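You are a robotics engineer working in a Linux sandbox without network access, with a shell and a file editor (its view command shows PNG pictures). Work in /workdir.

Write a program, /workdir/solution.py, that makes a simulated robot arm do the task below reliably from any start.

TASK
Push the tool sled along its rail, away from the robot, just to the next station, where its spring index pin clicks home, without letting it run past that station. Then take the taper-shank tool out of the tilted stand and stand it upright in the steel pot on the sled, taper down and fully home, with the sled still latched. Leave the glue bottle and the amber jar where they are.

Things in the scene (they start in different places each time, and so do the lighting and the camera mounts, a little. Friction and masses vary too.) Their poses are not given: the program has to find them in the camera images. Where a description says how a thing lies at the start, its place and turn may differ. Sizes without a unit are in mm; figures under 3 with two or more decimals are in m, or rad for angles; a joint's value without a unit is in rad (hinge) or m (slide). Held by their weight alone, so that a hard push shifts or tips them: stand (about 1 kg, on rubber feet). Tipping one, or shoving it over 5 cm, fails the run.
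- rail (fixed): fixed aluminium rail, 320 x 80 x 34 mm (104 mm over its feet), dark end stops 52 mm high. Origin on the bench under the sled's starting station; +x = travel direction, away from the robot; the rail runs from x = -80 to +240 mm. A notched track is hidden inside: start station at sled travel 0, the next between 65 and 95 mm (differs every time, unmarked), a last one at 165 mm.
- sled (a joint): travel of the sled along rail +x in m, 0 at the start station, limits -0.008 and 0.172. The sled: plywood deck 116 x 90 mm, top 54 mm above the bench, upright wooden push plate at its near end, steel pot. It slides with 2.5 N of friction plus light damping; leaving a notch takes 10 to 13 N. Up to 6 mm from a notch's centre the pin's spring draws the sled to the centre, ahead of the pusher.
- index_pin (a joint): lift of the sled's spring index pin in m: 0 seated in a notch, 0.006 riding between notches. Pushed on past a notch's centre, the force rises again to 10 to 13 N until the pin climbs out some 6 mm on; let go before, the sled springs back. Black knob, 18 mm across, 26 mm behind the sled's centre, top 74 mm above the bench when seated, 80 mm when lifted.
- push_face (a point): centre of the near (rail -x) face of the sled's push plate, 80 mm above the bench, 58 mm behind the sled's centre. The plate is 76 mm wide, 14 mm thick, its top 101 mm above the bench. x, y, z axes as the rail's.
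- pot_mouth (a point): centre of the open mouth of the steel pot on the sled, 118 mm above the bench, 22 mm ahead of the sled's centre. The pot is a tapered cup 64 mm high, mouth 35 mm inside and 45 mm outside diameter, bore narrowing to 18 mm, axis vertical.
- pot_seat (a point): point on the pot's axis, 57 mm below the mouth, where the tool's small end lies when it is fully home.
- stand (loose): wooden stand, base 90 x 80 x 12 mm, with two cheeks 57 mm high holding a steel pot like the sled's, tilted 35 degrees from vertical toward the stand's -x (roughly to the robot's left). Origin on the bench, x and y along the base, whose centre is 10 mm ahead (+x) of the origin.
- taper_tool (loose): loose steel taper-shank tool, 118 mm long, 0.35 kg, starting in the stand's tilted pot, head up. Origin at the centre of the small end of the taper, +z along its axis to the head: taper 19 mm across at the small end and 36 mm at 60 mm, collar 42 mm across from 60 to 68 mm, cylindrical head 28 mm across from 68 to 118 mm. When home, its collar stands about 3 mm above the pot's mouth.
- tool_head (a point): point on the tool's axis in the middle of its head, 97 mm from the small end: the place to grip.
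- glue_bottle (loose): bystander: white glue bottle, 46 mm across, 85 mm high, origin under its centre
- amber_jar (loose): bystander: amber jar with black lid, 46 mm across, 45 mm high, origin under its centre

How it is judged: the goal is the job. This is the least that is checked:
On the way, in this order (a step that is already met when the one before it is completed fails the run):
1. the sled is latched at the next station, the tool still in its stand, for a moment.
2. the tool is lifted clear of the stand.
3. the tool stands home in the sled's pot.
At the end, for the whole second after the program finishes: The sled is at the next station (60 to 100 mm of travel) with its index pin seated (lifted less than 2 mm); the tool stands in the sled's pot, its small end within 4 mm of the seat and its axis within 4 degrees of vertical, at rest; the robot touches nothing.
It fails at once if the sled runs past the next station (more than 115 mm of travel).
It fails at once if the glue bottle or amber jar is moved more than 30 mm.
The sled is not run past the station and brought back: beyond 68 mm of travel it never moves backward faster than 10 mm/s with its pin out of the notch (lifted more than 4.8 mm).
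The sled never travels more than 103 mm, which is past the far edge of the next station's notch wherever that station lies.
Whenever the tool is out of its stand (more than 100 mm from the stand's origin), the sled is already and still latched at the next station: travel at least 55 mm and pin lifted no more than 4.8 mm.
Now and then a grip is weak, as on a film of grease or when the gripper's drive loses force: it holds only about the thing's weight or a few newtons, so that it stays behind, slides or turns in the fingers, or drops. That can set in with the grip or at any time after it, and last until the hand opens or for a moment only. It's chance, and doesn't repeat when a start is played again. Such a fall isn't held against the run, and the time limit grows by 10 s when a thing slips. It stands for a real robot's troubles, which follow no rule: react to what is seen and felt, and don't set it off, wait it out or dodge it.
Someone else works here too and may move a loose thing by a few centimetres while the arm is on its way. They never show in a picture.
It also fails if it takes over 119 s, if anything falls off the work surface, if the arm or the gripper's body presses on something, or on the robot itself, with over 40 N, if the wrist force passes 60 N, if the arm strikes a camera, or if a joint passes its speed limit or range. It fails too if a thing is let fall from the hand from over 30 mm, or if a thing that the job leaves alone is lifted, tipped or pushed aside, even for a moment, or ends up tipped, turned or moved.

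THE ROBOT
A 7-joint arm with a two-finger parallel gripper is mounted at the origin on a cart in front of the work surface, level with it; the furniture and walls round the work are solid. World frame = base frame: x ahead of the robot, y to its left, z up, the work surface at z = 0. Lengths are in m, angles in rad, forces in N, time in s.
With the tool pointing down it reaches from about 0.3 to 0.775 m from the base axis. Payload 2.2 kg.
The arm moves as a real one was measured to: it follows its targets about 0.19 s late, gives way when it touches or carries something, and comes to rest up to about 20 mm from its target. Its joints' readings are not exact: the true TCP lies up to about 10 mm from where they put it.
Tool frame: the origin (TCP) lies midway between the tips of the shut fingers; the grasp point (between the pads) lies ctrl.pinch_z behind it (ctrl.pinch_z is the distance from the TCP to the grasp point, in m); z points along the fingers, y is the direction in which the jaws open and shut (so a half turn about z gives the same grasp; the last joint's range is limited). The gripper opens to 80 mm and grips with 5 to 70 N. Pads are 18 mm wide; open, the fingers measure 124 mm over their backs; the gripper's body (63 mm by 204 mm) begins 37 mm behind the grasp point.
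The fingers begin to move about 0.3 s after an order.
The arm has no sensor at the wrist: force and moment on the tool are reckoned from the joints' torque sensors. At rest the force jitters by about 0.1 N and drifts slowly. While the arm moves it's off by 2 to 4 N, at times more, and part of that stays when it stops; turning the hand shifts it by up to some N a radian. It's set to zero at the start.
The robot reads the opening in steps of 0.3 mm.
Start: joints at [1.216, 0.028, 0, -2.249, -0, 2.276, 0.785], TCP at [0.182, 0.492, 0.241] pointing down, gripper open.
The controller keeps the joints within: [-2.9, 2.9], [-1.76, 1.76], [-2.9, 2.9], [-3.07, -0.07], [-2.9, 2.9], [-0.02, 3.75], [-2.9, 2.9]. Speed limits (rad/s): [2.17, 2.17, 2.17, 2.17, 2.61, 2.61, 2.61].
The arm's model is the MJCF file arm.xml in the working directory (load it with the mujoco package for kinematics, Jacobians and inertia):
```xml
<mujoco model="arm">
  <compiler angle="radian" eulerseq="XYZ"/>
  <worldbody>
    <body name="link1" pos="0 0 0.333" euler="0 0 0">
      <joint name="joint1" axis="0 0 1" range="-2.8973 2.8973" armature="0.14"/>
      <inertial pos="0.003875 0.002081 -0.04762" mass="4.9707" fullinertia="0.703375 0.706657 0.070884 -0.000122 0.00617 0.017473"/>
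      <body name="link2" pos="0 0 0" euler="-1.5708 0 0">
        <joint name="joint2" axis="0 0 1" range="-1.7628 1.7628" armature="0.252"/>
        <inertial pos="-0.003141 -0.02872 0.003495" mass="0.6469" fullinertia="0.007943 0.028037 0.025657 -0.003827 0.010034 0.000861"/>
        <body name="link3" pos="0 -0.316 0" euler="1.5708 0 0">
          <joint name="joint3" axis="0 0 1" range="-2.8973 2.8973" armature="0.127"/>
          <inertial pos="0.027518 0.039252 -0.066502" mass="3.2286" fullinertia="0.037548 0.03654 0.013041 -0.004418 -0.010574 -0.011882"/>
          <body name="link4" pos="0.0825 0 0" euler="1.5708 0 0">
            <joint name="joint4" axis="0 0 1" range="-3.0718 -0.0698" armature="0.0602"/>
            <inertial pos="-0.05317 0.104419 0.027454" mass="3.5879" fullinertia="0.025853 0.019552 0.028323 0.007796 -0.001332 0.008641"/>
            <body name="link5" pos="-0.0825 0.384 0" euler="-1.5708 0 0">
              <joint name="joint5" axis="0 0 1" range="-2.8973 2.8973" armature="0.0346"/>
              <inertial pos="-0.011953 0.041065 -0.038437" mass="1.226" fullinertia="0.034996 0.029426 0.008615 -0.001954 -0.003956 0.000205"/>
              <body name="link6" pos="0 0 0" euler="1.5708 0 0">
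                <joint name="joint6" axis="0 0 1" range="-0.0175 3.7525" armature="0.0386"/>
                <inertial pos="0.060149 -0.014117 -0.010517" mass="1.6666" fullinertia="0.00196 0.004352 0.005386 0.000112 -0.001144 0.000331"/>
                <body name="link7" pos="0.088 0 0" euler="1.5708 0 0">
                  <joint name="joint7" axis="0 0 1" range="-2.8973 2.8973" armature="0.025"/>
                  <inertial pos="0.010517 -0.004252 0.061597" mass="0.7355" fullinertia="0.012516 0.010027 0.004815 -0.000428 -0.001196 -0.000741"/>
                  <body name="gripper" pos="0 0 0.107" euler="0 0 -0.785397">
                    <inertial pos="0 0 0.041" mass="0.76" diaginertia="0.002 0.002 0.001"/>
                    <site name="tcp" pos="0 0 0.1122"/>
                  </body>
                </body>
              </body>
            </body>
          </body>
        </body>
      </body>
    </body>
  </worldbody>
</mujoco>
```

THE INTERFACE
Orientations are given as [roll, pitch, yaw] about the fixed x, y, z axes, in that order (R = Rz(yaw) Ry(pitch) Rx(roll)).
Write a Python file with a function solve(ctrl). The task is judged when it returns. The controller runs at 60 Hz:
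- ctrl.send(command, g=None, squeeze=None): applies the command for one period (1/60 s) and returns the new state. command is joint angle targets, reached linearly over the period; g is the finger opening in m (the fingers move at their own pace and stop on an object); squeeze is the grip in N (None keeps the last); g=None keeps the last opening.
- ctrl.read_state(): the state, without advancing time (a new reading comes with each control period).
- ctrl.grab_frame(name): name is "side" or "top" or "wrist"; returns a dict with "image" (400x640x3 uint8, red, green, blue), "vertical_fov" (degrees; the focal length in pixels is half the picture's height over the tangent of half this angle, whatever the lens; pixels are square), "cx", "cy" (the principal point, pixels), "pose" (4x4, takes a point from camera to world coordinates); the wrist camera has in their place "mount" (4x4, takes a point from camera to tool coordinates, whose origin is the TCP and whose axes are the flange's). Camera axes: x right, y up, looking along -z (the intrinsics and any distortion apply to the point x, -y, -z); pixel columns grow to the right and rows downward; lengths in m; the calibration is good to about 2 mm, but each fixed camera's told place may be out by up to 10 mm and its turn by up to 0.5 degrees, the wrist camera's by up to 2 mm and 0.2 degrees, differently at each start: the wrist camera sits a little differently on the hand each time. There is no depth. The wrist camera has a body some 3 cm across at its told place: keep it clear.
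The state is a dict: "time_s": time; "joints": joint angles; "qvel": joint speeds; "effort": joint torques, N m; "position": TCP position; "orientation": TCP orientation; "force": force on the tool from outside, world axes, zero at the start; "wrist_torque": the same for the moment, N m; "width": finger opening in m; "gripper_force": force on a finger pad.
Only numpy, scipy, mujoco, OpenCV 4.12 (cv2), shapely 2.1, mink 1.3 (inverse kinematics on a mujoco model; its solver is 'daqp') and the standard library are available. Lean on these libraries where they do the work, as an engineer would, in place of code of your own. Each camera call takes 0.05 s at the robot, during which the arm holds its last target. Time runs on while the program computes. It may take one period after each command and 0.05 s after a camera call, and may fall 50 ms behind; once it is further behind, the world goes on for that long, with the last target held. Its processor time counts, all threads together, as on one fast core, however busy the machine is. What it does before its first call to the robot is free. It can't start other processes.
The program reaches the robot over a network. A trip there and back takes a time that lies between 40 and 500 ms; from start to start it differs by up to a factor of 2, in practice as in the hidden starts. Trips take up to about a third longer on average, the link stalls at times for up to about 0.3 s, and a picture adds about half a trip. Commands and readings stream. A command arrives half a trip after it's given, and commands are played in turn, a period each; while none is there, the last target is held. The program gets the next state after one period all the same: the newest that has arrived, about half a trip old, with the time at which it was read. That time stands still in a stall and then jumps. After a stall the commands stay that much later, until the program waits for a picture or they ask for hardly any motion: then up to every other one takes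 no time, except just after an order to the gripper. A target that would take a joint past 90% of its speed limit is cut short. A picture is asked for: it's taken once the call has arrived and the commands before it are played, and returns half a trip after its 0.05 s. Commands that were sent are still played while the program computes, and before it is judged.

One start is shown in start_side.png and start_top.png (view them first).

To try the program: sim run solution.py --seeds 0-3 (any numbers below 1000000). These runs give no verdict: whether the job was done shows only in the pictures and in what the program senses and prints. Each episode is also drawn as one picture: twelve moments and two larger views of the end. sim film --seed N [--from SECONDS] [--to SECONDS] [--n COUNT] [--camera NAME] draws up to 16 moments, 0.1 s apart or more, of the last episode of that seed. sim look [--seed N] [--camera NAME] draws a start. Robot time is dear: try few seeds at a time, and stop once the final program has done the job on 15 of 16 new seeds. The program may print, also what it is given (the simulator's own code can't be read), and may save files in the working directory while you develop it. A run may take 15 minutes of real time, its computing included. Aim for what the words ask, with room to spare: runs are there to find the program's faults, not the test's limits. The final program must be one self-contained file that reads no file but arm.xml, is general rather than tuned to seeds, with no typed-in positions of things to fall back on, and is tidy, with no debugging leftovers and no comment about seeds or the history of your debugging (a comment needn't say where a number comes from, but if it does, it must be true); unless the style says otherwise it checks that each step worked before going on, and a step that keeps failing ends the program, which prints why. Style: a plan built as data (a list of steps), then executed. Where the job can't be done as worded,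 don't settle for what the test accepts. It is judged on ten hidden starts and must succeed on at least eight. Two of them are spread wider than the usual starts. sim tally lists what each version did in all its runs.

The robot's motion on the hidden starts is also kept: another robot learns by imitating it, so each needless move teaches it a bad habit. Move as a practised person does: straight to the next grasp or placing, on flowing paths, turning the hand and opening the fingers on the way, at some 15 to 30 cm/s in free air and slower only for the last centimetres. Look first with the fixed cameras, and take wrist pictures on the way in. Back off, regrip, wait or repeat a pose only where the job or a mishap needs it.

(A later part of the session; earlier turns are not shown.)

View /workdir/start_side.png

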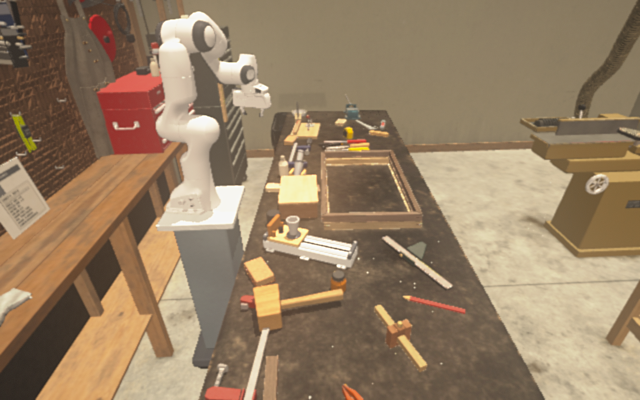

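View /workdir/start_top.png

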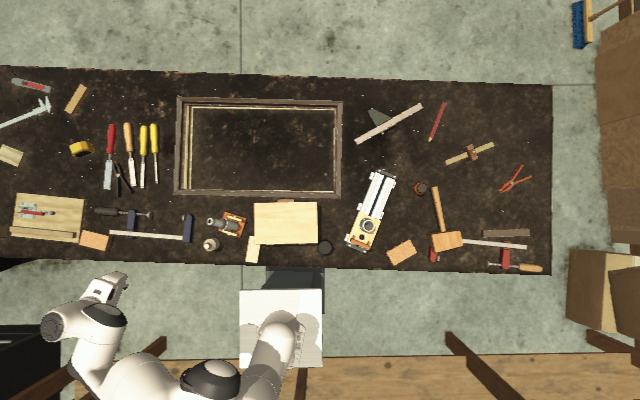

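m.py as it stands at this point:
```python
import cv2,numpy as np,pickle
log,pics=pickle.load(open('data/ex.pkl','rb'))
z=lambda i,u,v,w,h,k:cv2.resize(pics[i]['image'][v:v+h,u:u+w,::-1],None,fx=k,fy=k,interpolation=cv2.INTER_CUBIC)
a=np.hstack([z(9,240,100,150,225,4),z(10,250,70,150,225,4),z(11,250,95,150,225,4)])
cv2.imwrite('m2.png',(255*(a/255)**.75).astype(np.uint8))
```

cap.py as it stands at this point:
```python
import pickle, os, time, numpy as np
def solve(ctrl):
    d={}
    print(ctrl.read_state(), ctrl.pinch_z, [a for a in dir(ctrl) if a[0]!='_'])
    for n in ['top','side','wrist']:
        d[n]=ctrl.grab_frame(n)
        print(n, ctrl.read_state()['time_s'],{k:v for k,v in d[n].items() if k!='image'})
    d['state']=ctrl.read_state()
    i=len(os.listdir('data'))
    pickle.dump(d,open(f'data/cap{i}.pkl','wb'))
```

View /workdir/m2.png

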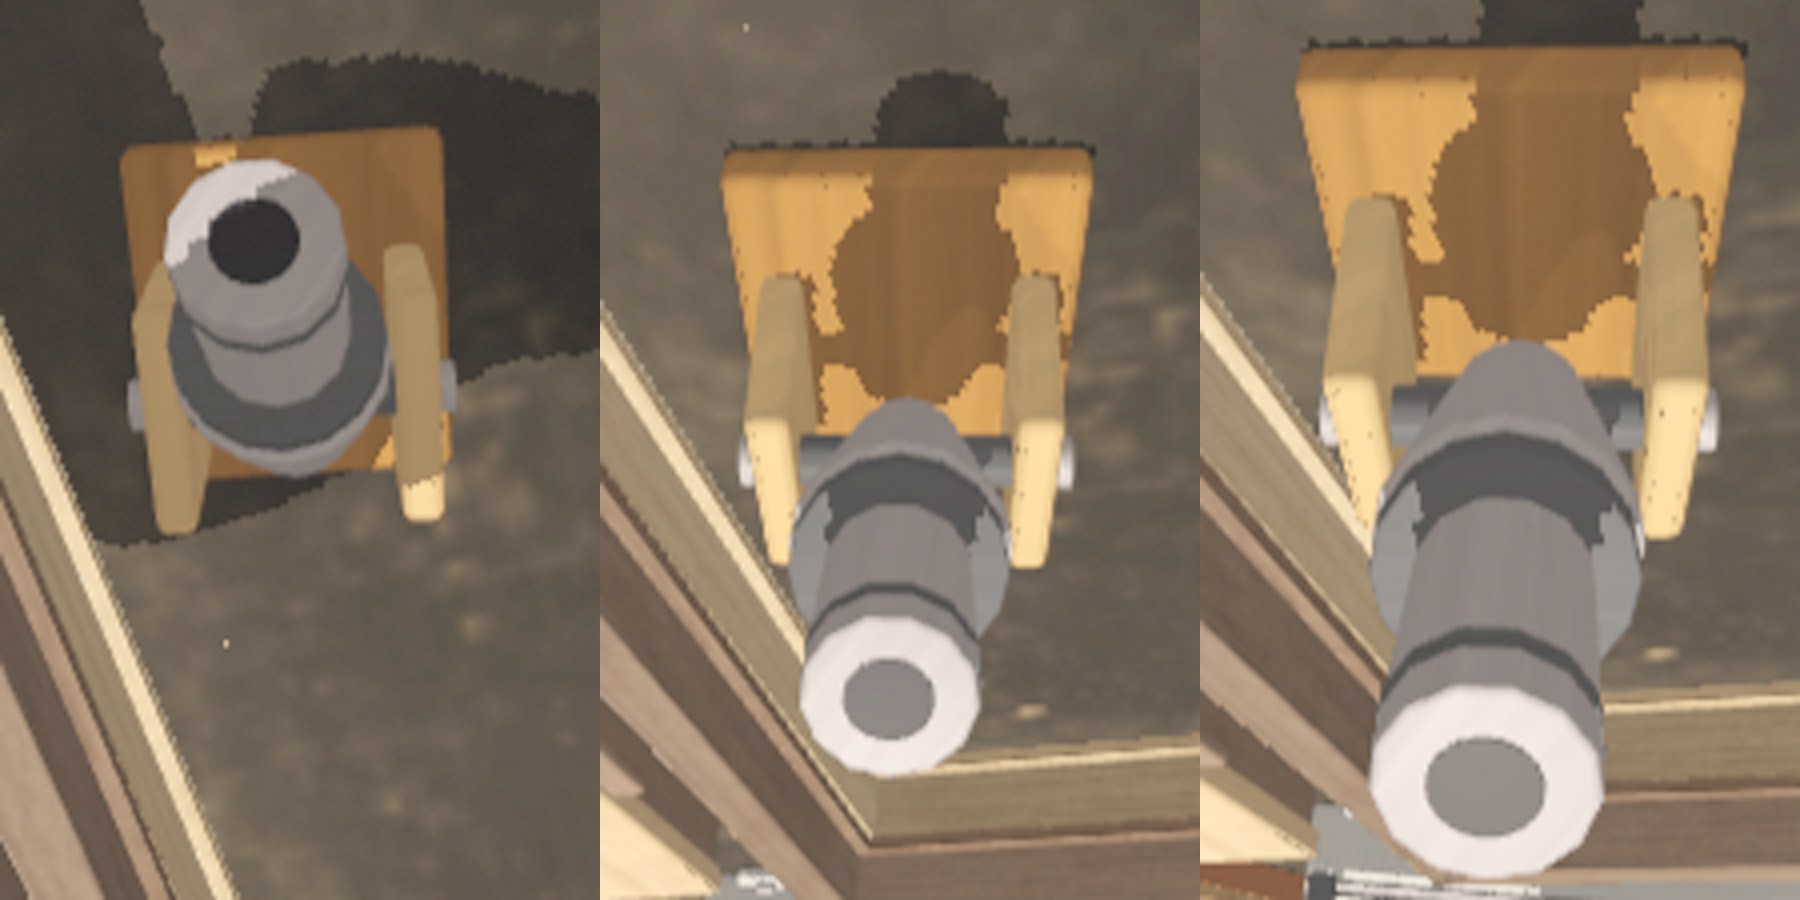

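```bash
cd /workdir; cat > vis.py <<'E'
import cv2
import numpy as np
from scipy.spatial.transform import Rotation

UP = np.array([0.0, 0.0, 1.0])


def pose(position=(0, 0, 0), yaw=0.0, pitch=0.0, roll=0.0):
    T = np.eye(4)
    T[:3, :3] = Rotation.from_euler("xyz", [roll, pitch, yaw]).as_matrix()
    T[:3, 3] = position
    return T


def apply(T, points):
    return points @ T[:3, :3].T + T[:3, 3]


def unit(v):
    return v / (np.linalg.norm(v, axis=-1, keepdims=True) + 1e-12)


class Solid:
    """A convex solid between two counter-clockwise rings of corners, with points along its edges."""

    def __init__(self, low, high, drawn=True):
        self.low, self.high, self.drawn = low, high, drawn
        n = len(low)
        sides = unit(np.cross(np.roll(low, -1, 0) - low, high - low))
        cap = unit(np.cross(low[1] - low[0], low[2] - low[1]))
        self.normals = np.vstack([sides, -cap, cap])
        self.offsets = np.sum(self.normals * np.vstack([low, low[0], high[0]]), axis=1)
        rows = []
        for i in range(n if drawn else 0):
            j = (i + 1) % n
            for a, b, m, k in ((low[i], low[j], sides[i], -cap), (high[i], high[j], sides[i], cap),
                               (low[j], high[j], sides[i], sides[j])):
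                count = round(np.linalg.norm(b - a) / 0.004 + 0.25)
                rows += [(a + (b - a) * (s + 0.5) / count, unit(b - a), m, k) for s in range(count)]
        self.edges = np.array(rows).reshape(-1, 4, 3)

    def moved(self, T):
        return Solid(apply(T, self.low), apply(T, self.high), self.drawn)


def box(x0, x1, y0, y1, z0, z1, drawn=True):
    ring = np.array([[x0, y0, 0], [x1, y0, 0], [x1, y1, 0], [x0, y1, 0]])
    return Solid((ring + z0 * UP) / 1000, (ring + z1 * UP) / 1000, drawn)


def cone(z0, d0, z1, d1, x=0.0, drawn=True):
    a = np.arange(24) * np.pi / 12
    ring = np.c_[np.cos(a), np.sin(a), 0 * a] / 2
    return Solid((ring * d0 + [x, 0, z0]) / 1000, (ring * d1 + [x, 0, z1]) / 1000, drawn)


class Model:
    def __init__(self, solids):
        self.solids = solids
        self.edges = np.concatenate([s.edges for s in solids])

    def hides(self, points, eye):
        """Which points, given in the model's frame, the model hides from the eye."""
        hidden = np.zeros(len(points), bool)
        for s in self.solids:
            start = points @ s.normals.T - s.offsets + 3e-4
            rate = (eye - points) @ s.normals.T + 1e-12
            t = -start / rate
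            enter = np.where(rate < 0, t, 0).max(axis=1)
            leave = np.where(rate > 0, t, 1).min(axis=1)
            hidden |= enter < leave
        return hidden

    def outline(self, T, view):
        """Points and directions, in the model's frame, of the creases and silhouettes in sight."""
        eye = apply(np.linalg.inv(T), view.eye)
        p, along, m, k = self.edges.transpose(1, 0, 2)
        front_m, front_k = (np.sum(n * (eye - p), axis=1) > 0 for n in (m, k))
        crease = np.sum(m * k, axis=1) < 0.7
        keep = (front_m != front_k) | (crease & front_m)
        p, along = p[keep], along[keep]
        keep = ~self.hides(p, eye) & view.sees(apply(T, p))
        return p[keep], along[keep]


class View:
    """A picture, its camera's place and whatever is known to block its sight."""

    def __init__(self, frame, camera):
        self.image = frame["image"]
        self.camera, self.eye = camera, camera[:3, 3]
        self.focal = self.image.shape[0] / 2 / np.tan(np.radians(frame["vertical_fov"]) / 2)
        self.centre = np.array([frame["cx"], frame["cy"]])
        self.blockers = []
        r, g, b = cv2.split(np.log(cv2.GaussianBlur(self.image.astype(np.float32), (0, 0), 0.8) + 25))
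        tones = cv2.merge([(r + g + b) / 3, 1.5 * (r - b), 1.5 * (r + b - 2 * g)])
        self.slopes = [cv2.Sobel(tones, -1, 1 - k, k, scale=1 / 8) for k in (0, 1)]

    def project(self, points):
        c = (points - self.eye) @ self.camera[:3, :3]
        return self.centre + self.focal * c[..., :2] * [1, -1] / np.maximum(-c[..., 2:], 1e-3)

    def sees(self, points):
        uv = self.project(points)
        seen = np.all((uv > 3) & (uv < np.array(self.image.shape[1::-1]) - 4), axis=-1)
        for model, T in self.blockers:
            back = np.linalg.inv(T)
            seen &= ~model.hides(apply(back, points), apply(back, self.eye))
        return seen

    def normals(self, points, along):
        t = unit(self.project(points + 1e-3 * along) - self.project(points))
        return np.stack([-t[..., 1], t[..., 0]], axis=-1)

    def contrast(self, uv, normal):
        """Strength, 0 to 1, of the edges at pixels uv (n, k, 2) that run across the normals (n, 2)."""
        gx, gy = (sample(s, uv) for s in self.slopes)
        nx, ny = normal[:, 0, None, None], normal[:, 1, None, None]
        across = np.linalg.norm(gx * nx + gy * ny, axis=-1)
        askew = np.linalg.norm(gy * nx - gx * ny, axis=-1)
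        s = np.maximum(across - askew, 0)
        return s / (s + 0.04)


def sample(image, uv):
    return cv2.remap(image, uv.astype(np.float32), None, cv2.INTER_LINEAR)


def refine(model, T, view, slack, reaches=(8, 6, 4, 3, 2, 2)):
    """Pull the model's outline onto the picture's edges.

    slack is how far the pose may be off along and about the model's own axes.
    Returns the pose and the share of the outline that lies on an edge."""
    shift = np.zeros(6)
    slack = np.maximum(slack, 1e-6)
    for reach in reaches:
        p, along = model.outline(T, view)
        if len(p) < 20:
            return T, 0.0
        world = apply(T, p)
        uv, normal = view.project(world), view.normals(world, along @ T[:3, :3].T)
        steps = np.arange(-reach - 0.5, reach + 0.6, 0.5)
        s = view.contrast(uv[:, None] + steps[:, None] * normal[:, None], normal)
        left, mid, right = s[:, :-2], s[:, 1:-1], s[:, 2:]
        peaks = mid * (mid >= left) * (mid > right) * np.exp(-0.5 * (steps[1:-1] / reach) ** 2)
        at = np.arange(len(p)), peaks.argmax(axis=1)
        gap = steps[1:-1][at[1]] + 0.25 * (right - left)[at] / np.maximum((2 * mid - left - right)[at], 1e-6)
        strength = mid[at] * (peaks[at] > 0)
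        gap = np.where(strength > 0, gap, 0)
        moves = [np.broadcast_to(a, p.shape) for a in np.eye(3)] + [np.cross(a, p) for a in np.eye(3)]
        J = np.stack([np.sum((view.project(world + 1e-4 * m @ T[:3, :3].T) - uv) * normal, axis=1) / 1e-4
                      for m in moves], axis=1)
        step = np.zeros(6)
        for _ in range(4):
            w = 0.2 * strength ** 2 / (1 + ((gap - J @ step) / (0.35 * reach)) ** 2) ** 2
            step = np.linalg.solve(J.T * w @ J + np.diag(slack ** -2), J.T * w @ gap - shift / slack ** 2)
        shift += step
        T = T @ pose(step[:3], *step[:2:-1])
    return T, float(np.mean((np.abs(gap - J @ step) < 1.3) & (strength > 0.3)))


def search(model, guesses, view, span, slack, tries=4):
    """Slide each guess over a level grid, refine the best places, and return the best fit and its score."""
    grid = np.arange(-span, span + 1e-6, 0.003)
    shifts = np.stack(np.meshgrid(grid, grid, [0.0]), axis=-1).reshape(-1, 3)
    gx, gy = view.slopes
    fields = []
    for a in np.arange(8) * np.pi / 8:
        c, s = np.float32(np.cos(a)), np.float32(np.sin(a))
        size = [np.sqrt(cv2.transform(g * g, np.ones((1, 3)))) for g in (gx * c + gy * s, gy * c - gx * s)]
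        e = np.maximum(size[0] - size[1], 0)
        fields.append(cv2.blur(cv2.dilate(e / (e + 0.04), np.ones((5, 5), np.uint8)), (5, 5)))
    found = []
    for T in guesses:
        p, along = model.outline(T, view)
        every = len(p) // 150 + 1
        world = apply(T, p[::every])
        normal = view.normals(world, along[::every] @ T[:3, :3].T)
        bins = np.round(np.arctan2(normal[:, 1], normal[:, 0]) * 8 / np.pi).astype(int) % 8
        score = np.zeros(len(shifts))
        for b in np.unique(bins):
            score += sample(fields[b], view.project(world[bins == b] + shifts[:, None])).sum(axis=1) / len(world)
        score = score.reshape(len(grid), -1)
        tops = np.flatnonzero(score == cv2.dilate(score, np.ones((5, 5), np.uint8)))
        found += [(score.flat[i], pose(shifts[i]) @ T) for i in tops[np.argsort(-score.flat[tops])[:2]]]
    found.sort(key=lambda f: -f[0])
    return max((refine(model, T, view, slack) for _, T in found[:tries]), key=lambda f: f[1])
E
cat > dev.py <<'E'
import cv2,numpy as np,pickle
from vis import *
np.set_printoptions(precision=4,suppress=True,linewidth=160)
def tcp(s): return pose(s['position'],*s['orientation'][::-1])
def mkview(f): return View(f,f['pose'] if 'pose' in f else tcp(f['state'])@f['mount'])
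def draw(v,items,k=2,crop=None):
    im=cv2.resize(v.image[...,::-1],None,fx=k,fy=k,interpolation=cv2.INTER_CUBIC);im=(255*(im/255)**.8).astype(np.uint8)
    for (m,T),c in zip(items,[(0,255,0),(255,0,255),(255,255,0)]):
        p,_=m.outline(T,v)
        for u in v.project(apply(T,p)): cv2.circle(im,tuple(((u+.5)*k*16-8).astype(int)),20,c,-1,cv2.LINE_AA,4)
    if crop: u,w,a,b=crop;im=im[w*k:(w+b)*k,u*k:(u+a)*k]
    return im
def show(T): return (T[:3,3]*1e3).round(1),np.degrees(Rotation.from_matrix(T[:3,:3]).as_euler('xyz')).round(1)
E
cat > m.py <<'E'
from dev import *
from scipy.optimize import least_squares
log,pics=pickle.load(open('data/ex.pkl','rb'))
V=[mkview(p) for p in pics]
# hand-picked points in the zoomed picture
off={9:(240,100,0),10:(250,70,600),11:(250,95,1200)}
def px(i,u,v): return np.array([(u-off[i][2])/4+off[i][0]-.375,v/4+off[i][1]-.375])
obs={'top':{9:(253,241),10:(889,699),11:(1485,786)},
'baseL':{9:(122,160),10:(722,182),11:(1298,87)},'baseR':{9:(441,140),10:(1092,178),11:(1745,85)},
'chRfar':{9:(424,521),10:(1028,568),11:(1663,537)},'chLfar':{9:(176,533),10:(785,566)},
'chRnear':{9:(415,285),10:(1037,421),11:(1678,380)},'chLnear':{10:(777,419),11:(1357,377)},
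'chRfoot':{9:(403,244),10:(1034,278),11:(1672,198)},'chLfoot':{10:(783,275),11:(1372,198)},'boltR':{9:(455,385),10:(1075,462),11:(1719,421)},'boltL':{9:(129,405),10:(740,460),11:(1321,421)}}
P={}
for k,o in obs.items():
    r=least_squares(lambda p:np.concatenate([V[i].project(p)-px(i,*u) for i,u in o.items()]),[.61,.05,.05]);P[k]=r.x;print(k,r.x,abs(r.fun).max())
y=unit(P['baseR']-P['baseL']);x=np.cross(y,UP);print(x,y)
if x[1]>0: x=-x
y=np.cross(UP,x);o=(P['baseR']+P['baseL'])/2+.035*x;o[2]-=.012
print(o,np.degrees(np.arctan2(x[1],x[0])))
for k in P: print(k,((P[k]-o)@np.array([x,y,UP]).T*1e3).round(1))
E
python m.py
```

```text
top [0.6336 0.0985 0.1427] 0.9274032384939233
baseL [0.5949 0.097  0.0123] 0.6217939458301771
baseR [0.6725 0.076  0.0135] 1.325294926564709
chRfar [0.6409 0.0026 0.0635] 1.646277989769942
chLfar [0.5839 0.0189 0.0634] 0.34192666701153485
chRnear [0.6544 0.0583 0.0627] 0.5038179942137333
chLnear [0.6021 0.0751 0.0634] 0.977383166766856
chRfoot [0.6555 0.055  0.0183] 1.0426783855313602
chLfoot [0.602  0.0758 0.0226] 0.49038313232989594
boltR [0.6575 0.0288 0.0534] 1.6998473005231745
boltL [0.5828 0.049  0.0525] 0.7559546887857778
[-0.2615 -0.9651  0.    ] [ 0.9651 -0.2615  0.0154]
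[0.6246 0.0527 0.0009] -105.16261661689778
top [-46.6  -3.3 141.7]
baseL [-35.  -40.2  11.4]
baseR [-35.   40.2  12.6]
chRfar [44.1 28.8 62.6]
chLfar [ 43.2 -30.4  62.5]
chRnear [-13.2  27.3  61.7]
chLnear [-15.7 -27.5  62.5]
chRfoot [-10.4  29.2  17.4]
chLfoot [-16.4 -27.8  21.6]
boltR [14.4 38.  52.5]
boltL [ 14.5 -39.4  51.6]
```

```bash
cd /workdir; cat > mod.py <<'E'
from vis import *
def tool_solids(): return [cone(0,19,60,36),cone(60,42,68,42),cone(68,28,118,28),cone(118,14,118.2,14)]
def pot_solids(): return [cone(-7,27,57,45)]
def stand(sx=21,sz=45,c0=-15,c1=45,ci=24,co=33,ch=62,b0=1,b1=12):
    S=pose((sx/1e3,0,sz/1e3),pitch=-np.radians(35))
    return Model([box(-35,55,-40,40,b0,b1),box(c0,c1,ci,co,12,ch),box(c0,c1,-co,-ci,12,ch)]+[s.moved(S) for s in tool_solids()+pot_solids()])
def sled(d0=42,pw=38,fl=50,kn=74,pz=101):
    return Model([box(-58,58,-45,45,d0,54),box(-58,-44,-pw,pw,54,pz),cone(54,27,118,45,22),cone(118,35,118.2,35,22),cone(54,fl,57,fl,22),cone(kn-10,18,kn,18,-26)])
E
cat > m.py <<'E'
from dev import *
from mod import *
import time
log,pics=pickle.load(open('data/ex.pkl','rb'))
V=[mkview(p) for p in pics]
M=stand();T0=pose((.6246,.0527,0),np.radians(-105));o=[]
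sl=np.array([.02,.02,.01,.01,.01,.2])
for i,c in((9,(240,100,150,225)),(10,(250,70,150,225)),(11,(250,95,150,225))):
    t=time.time();T,s=refine(M,T0,V[i],sl);print(show(T),s,time.time()-t);o.append(draw(V[i],[(M,T)],4,c))
cv2.imwrite('m2.png',np.hstack(o))
M=sled();o=[]
for i,x in((2,0),(3,0),(4,0),(8,.092)):
    T0=pose((.47,-.42,0),np.radians(-26))@pose((x-.022,0,0))
    t=time.time();T,s=search(M,[T0],V[i],.03,sl);print(show(T),s,time.time()-t);o.append(draw(V[i],[(M,T)],2,(110,0,420,320)))
cv2.imwrite('m.png',np.vstack([np.hstack(o[:2]),np.hstack(o[2:])]))
E
python m.py
```

View /workdir/m2.png

View /workdir/m.png

```text
(array([623.7,  54.8,   4. ]), array([   0.4,    0.4, -104.7])) 0.6349557522123894 0.01808953285217285
(array([624. ,  51.1,   0.7]), array([   0.2,   -0.2, -102.6])) 0.6587982832618026 0.02013111114501953
(array([623.1,  51.2,   0.7]), array([   0.2,   -0.2, -102.7])) 0.6695095948827292 0.017839431762695312
(array([ 449.7, -413.4,    1.6]), array([ -0.2,   0.2, -25.6])) 0.5541666666666667 0.05595731735229492
(array([ 449.6, -412.7,    1.6]), array([ -0. ,   0.1, -27.1])) 0.5186915887850467 0.0498347282409668
(array([ 450.4, -409.9,    1.2]), array([ -0.1,  -0. , -25.6])) 0.5359116022099447 0.04721355438232422
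(array([ 532.8, -453.3,   -1. ]), array([  0. ,   0.3, -25.7])) 0.6337448559670782 0.05020475387573242
```

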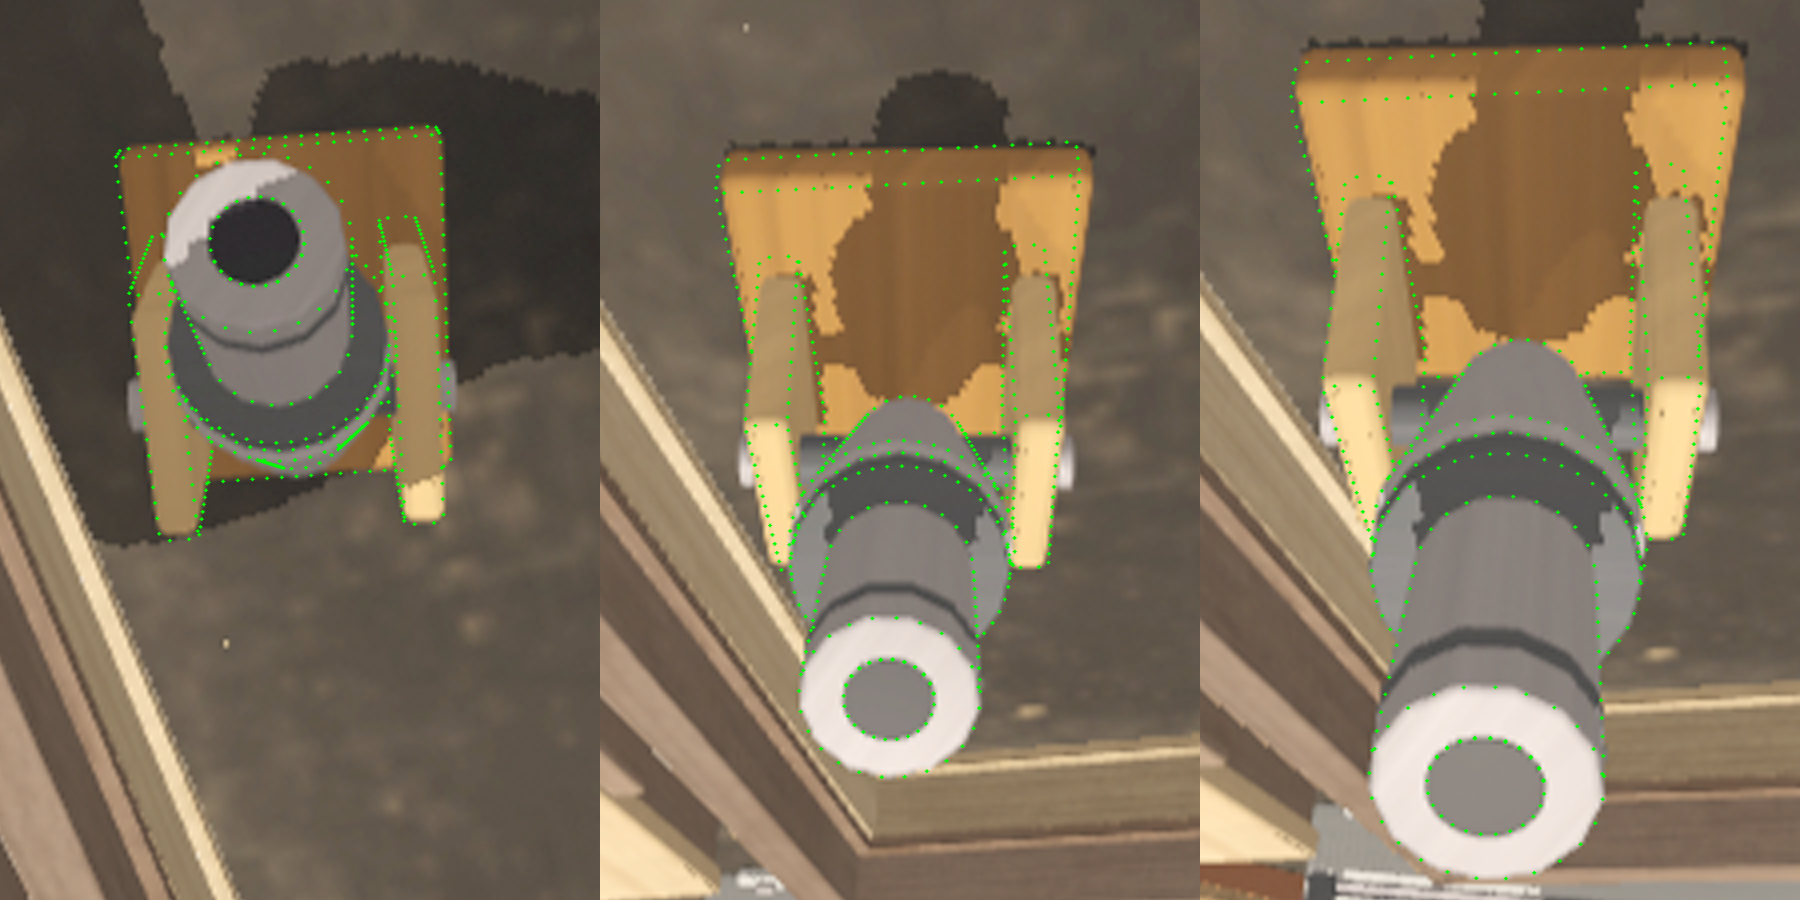

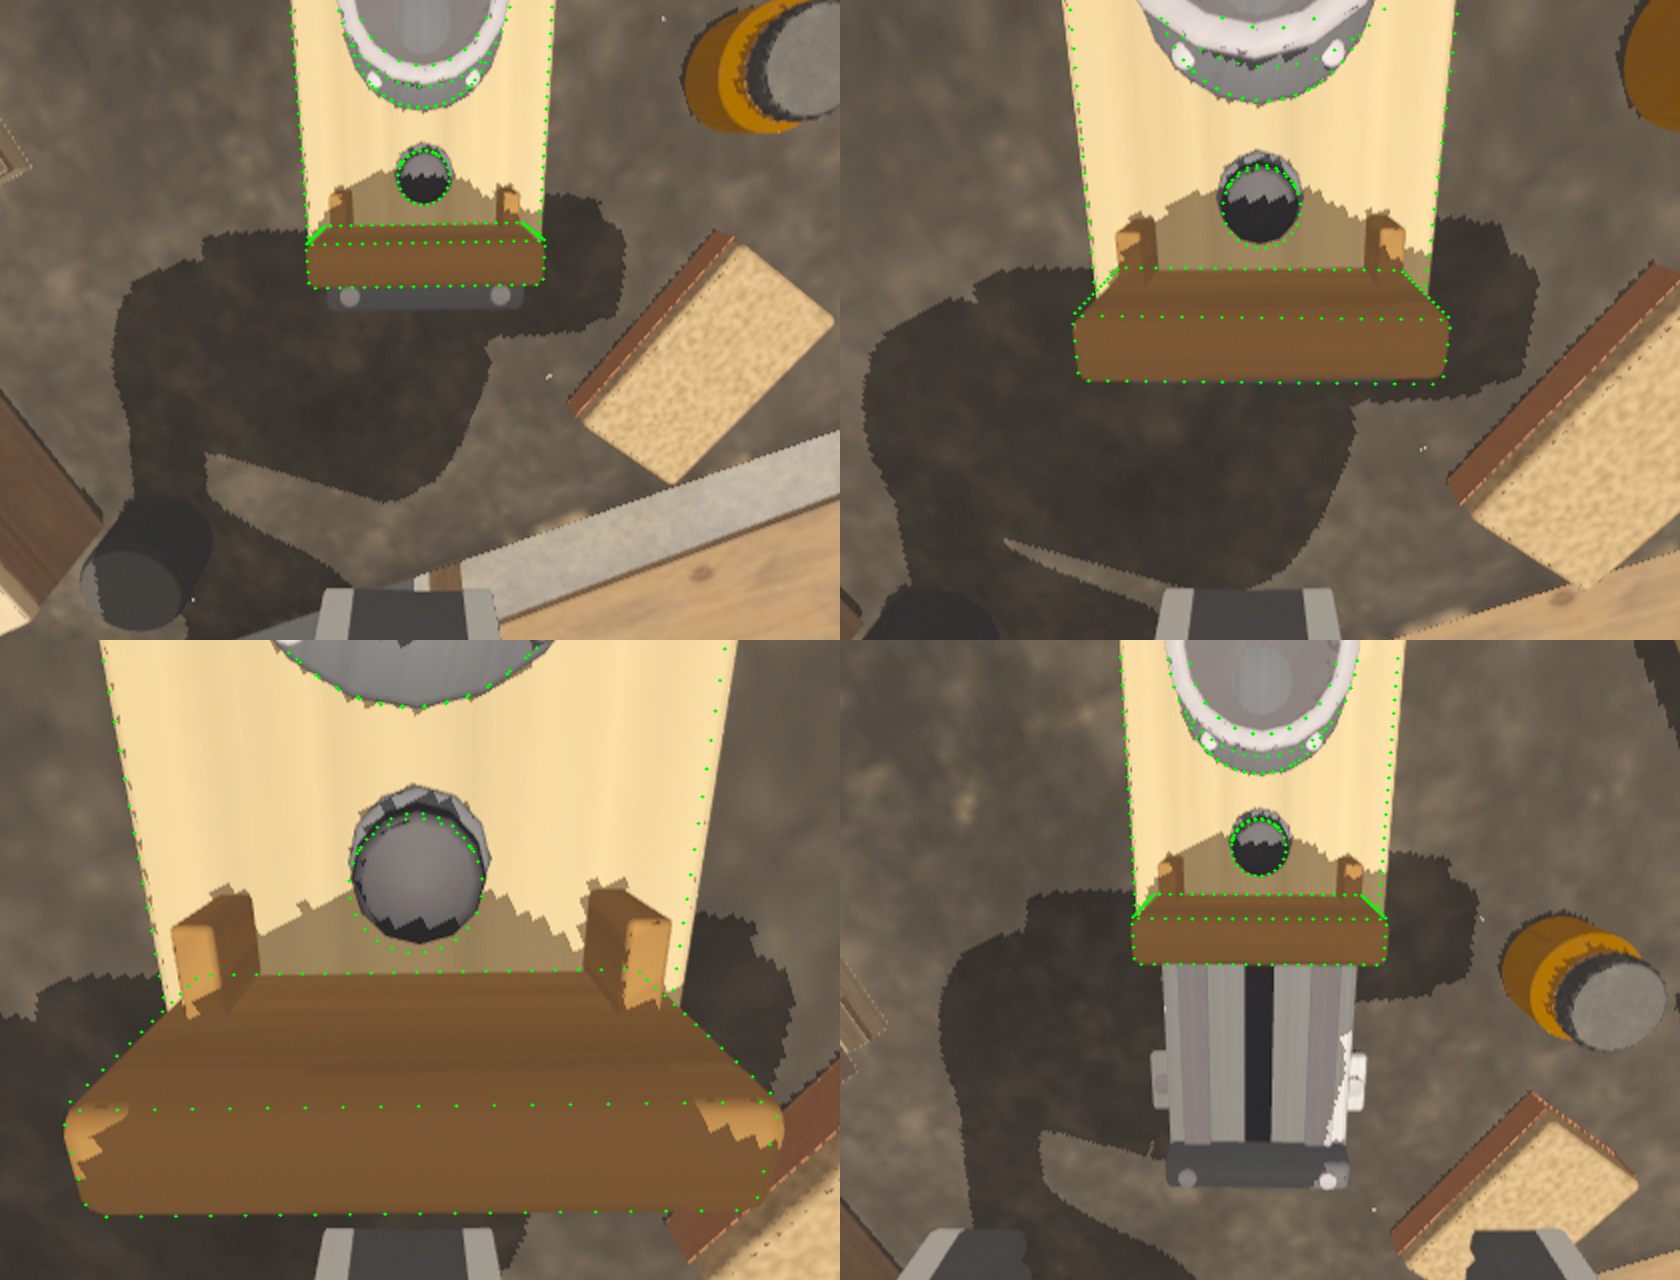

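```bash
cd /workdir; cat > coarse.py <<'E'
from vis import *

def ramp(x, zero, one):
    return np.clip((x - zero) / (one - zero), 0, 1)

def materials(image):
    """How much each pixel looks like each material, 0 to 1, after white balance."""
    mean = image.mean(axis=(0, 1))
    balanced = image * (np.array([1.12, 1.02, 0.86]) * mean.mean() / mean)
    hue, sat, value = cv2.split(cv2.cvtColor(balanced.astype(np.float32), cv2.COLOR_RGB2HSV))
    grey = ramp(sat, 0.24, 0.14)
    return {"dark": ramp(value, 110, 80),
            "white": grey * ramp(value, 150, 200),
            "steel": grey * ramp(value, 65, 95) * ramp(value, 270, 220),
            "pale": ramp(sat, 0.15, 0.28) * ramp(value, 140, 200) * ramp(hue, 28, 36) * ramp(hue, 80, 65),
            "orange": ramp(sat, 0.45, 0.6) * ramp(value, 70, 110) * ramp(hue, 8, 16) * ramp(hue, 44, 36)}

def spot(view, looks, patches, yaws):
    cell, margin = 0.004, 64
    xs, ys = np.arange(0.25, 0.85, cell), np.arange(-0.7, 0.7, cell)
    wide = [np.arange(-margin, len(a) + margin) * cell + a[0] for a in (xs, ys)]
    level = np.stack(np.meshgrid(*wide, [0.0], indexing="ij"), axis=-1)[:, :, 0]
    pixels = {z: view.project(level + z / 1000 * UP) for z in {p[3] for p in patches}}
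    layers = {(m, z): sample(looks[m], pixels[z]) for m, z in {(p[0], p[3]) for p in patches}}
    best = (None, -1.0)
    for yaw in yaws:
        score = np.zeros((len(xs), len(ys)), np.float32)
        c, s = np.cos(yaw) / cell / 1000, np.sin(yaw) / cell / 1000
        for m, x, y, z in patches:
            i, j = margin + round(c * x - s * y), margin + round(s * x + c * y)
            score += layers[m, z][i:i + len(xs), j:j + len(ys)]
        _, top, _, (j, i) = cv2.minMaxLoc(cv2.GaussianBlur(score, (3, 3), 0))
        if top / len(patches) > best[1]:
            best = pose((xs[i], ys[j], 0), yaw), top / len(patches)
    return best

def patch(material, xs, ys, z):
    return [(material, x, y, z) for x in xs for y in ys]

RAIL_PATCHES = (patch("white", (70, 120, 170, 220), (-33, -15, 15, 33), 34) + patch("dark", (80, 150, 215), (0,), 34)
    + patch("pale", (-35, -5, 25, 50), (-38, 38), 54) + patch("orange", (-51,), (-28, -10, 10, 28), 101)
    + patch("dark", (-26,), (0,), 54) + patch("dark", (-20, 30, 130, 170), (-62, 62), 0))
STAND_PATCHES = (patch("steel", (12, 2), (-7, 0, 7), 72) + patch("steel", (-8, -20), (-9, 0, 9), 105) + patch("steel", (-30, -38), (-6, 0, 6), 130)
    + patch("orange", (50,), (-34, -17, 0, 17, 34), 12) + patch("orange", (-28, -20), (-34, 34), 12) + patch("orange", (38,), (-10, 10), 12)
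    + patch("pale", (-8, 15, 38), (-28, 28), 62) + patch("dark", (-25, 10, 45), (-56, 56), 0)+ patch("dark", (-45,), (-26, 26), 130))
E
cat > m.py <<'E'
from dev import *
from mod import *
from coarse import *
import time
fs=[pickle.load(open(f'data/cap{i}.pkl','rb'))['top'] for i in range(4)]
fs+=[dict(fs[3],image=cv2.imread(f'pics/look_{i}.png')[...,::-1].copy()) for i in range(5,21)]
o=[];M=stand();S=sled()
for f in fs:
    t=time.time();v=mkview(f);L=materials(v.image)
    a,sa=spot(v,L,RAIL_PATCHES,np.radians(np.arange(-90,91,4)));b,sb=spot(v,L,STAND_PATCHES,np.radians(np.arange(-180,1,6)))
    print(show(a),round(sa,2),show(b),round(sb,2),round(time.time()-t,2),v.image.mean((0,1)))
    im=cv2.resize(v.image[...,::-1],None,fx=2,fy=2)
    for T,P in((a,RAIL_PATCHES),(b,STAND_PATCHES)):
        for u in v.project(apply(T,np.array([p[1:] for p in P])/1e3)): cv2.circle(im,tuple((u*2+.5).round().astype(int)),1,(0,255,0),-1)
    o.append(im[280:540,380:860])
cv2.imwrite('m.png',np.vstack([np.hstack(o[i*4:i*4+4]) for i in range(5)]))
E
python m.py
```

View /workdir/m.png

```text
(array([ 438., -280.,    0.]), array([ 0.,  0., -6.])) 0.78 (array([442., 160.,   0.]), array([  0.,   0., -90.])) 0.78 0.14 [137.2311 123.1192  95.9637]
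(array([ 450., -344.,    0.]), array([  0.,   0., -14.])) 0.81 (array([402., 204.,   0.]), array([   0.,    0., -102.])) 0.85 0.13 [142.7571 130.1024 105.7709]
(array([ 426., -348.,    0.]), array([  0.,   0., -46.])) 0.81 (array([674., 180.,   0.]), array([   0.,    0., -138.])) 0.87 0.11 [145.38   129.693  107.4066]
(array([ 450., -412.,    0.]), array([  0.,   0., -26.])) 0.85 (array([614.,  56.,   0.]), array([   0.,    0., -102.])) 0.87 0.12 [139.9037 124.4223 104.9801]
(array([ 326., -320.,    0.]), array([  0.,   0., -26.])) 0.93 (array([398., 212.,   0.]), array([   0.,    0., -102.])) 0.59 0.12 [123.6391 117.0958 106.1186]
(array([ 382., -328.,    0.]), array([  0.,   0., -22.])) 0.89 (array([250., 636.,   0.]), array([   0.,    0., -114.])) 0.55 0.12 [118.966  111.768   96.6955]
(array([ 462., -400.,    0.]), array([  0.,   0., -34.])) 0.91 (array([650.,  52.,   0.]), array([  0.,   0., -96.])) 0.65 0.12 [115.3735 107.9587  98.5861]
(array([ 458., -288.,    0.]), array([  0.,   0., -14.])) 0.93 (array([462., 220.,   0.]), array([   0.,    0., -102.])) 0.78 0.1 [116.1748 108.327   92.3342]
(array([ 426., -300.,    0.]), array([  0.,   0., -34.])) 0.9 (array([642., 140.,   0.]), array([   0.,    0., -132.])) 0.65 0.1 [126.1188 118.4322 101.528 ]
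(array([ 374., -356.,    0.]), array([  0.,   0., -14.])) 0.9 (array([422., 176.,   0.]), array([   0.,    0., -120.])) 0.76 0.1 [119.4418 112.3282  97.0016]
(array([ 466., -324.,    0.]), array([  0.,   0., -18.])) 0.8 (array([434., 264.,   0.]), array([  0.,   0., -96.])) 0.83 0.1 [145.8303 128.0013 103.528 ]
(array([ 426., -320.,    0.]), array([  0.,   0., -38.])) 0.91 (array([626., 184.,   0.]), array([   0.,    0., -108.])) 0.84 0.1 [139.6802 126.5105 105.2794]
(array([ 406., -300.,    0.]), array([  0.,   0., -38.])) 0.87 (array([642., 180.,   0.]), array([   0.,    0., -114.])) 0.85 0.1 [123.4186 116.2952  99.9325]
(array([ 470., -320.,    0.]), array([  0.,   0., -14.])) 0.81 (array([470., 244.,   0.]), array([  0.,   0., -78.])) 0.84 0.09 [140.9222 126.8043 105.6847]
(array([ 370., -336.,    0.]), array([  0.,   0., -10.])) 0.81 (array([394., 212.,   0.]), array([   0.,    0., -114.])) 0.85 0.1 [149.5441 132.1058 108.694 ]
(array([ 386., -316.,    0.]), array([  0.,   0., -26.])) 0.83 (array([250., 632.,   0.]), array([   0.,    0., -114.])) 0.53 0.09 [120.1711 113.3431 101.9858]
(array([ 470., -384.,    0.]), array([  0.,   0., -14.])) 0.9 (array([442., 176.,   0.]), array([  0.,   0., -78.])) 0.66 0.1 [120.5651 114.4051 100.4932]
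(array([ 470., -360.,    0.]), array([  0.,   0., -14.])) 0.93 (array([458., 148.,   0.]), array([  0.,   0., -90.])) 0.57 0.1 [122.756  114.5956  89.1968]
(array([ 446., -372.,    0.]), array([  0.,   0., -42.])) 0.81 (array([622.,  52.,   0.]), array([   0.,    0., -102.])) 0.86 0.1 [136.2188 119.8056  96.7523]
(array([ 430., -292.,    0.]), array([  0.,   0., -18.])) 0.89 (array([426., 244.,   0.]), array([  0.,   0., -96.])) 0.76 0.1 [130.3609 122.2388 100.0368]
```

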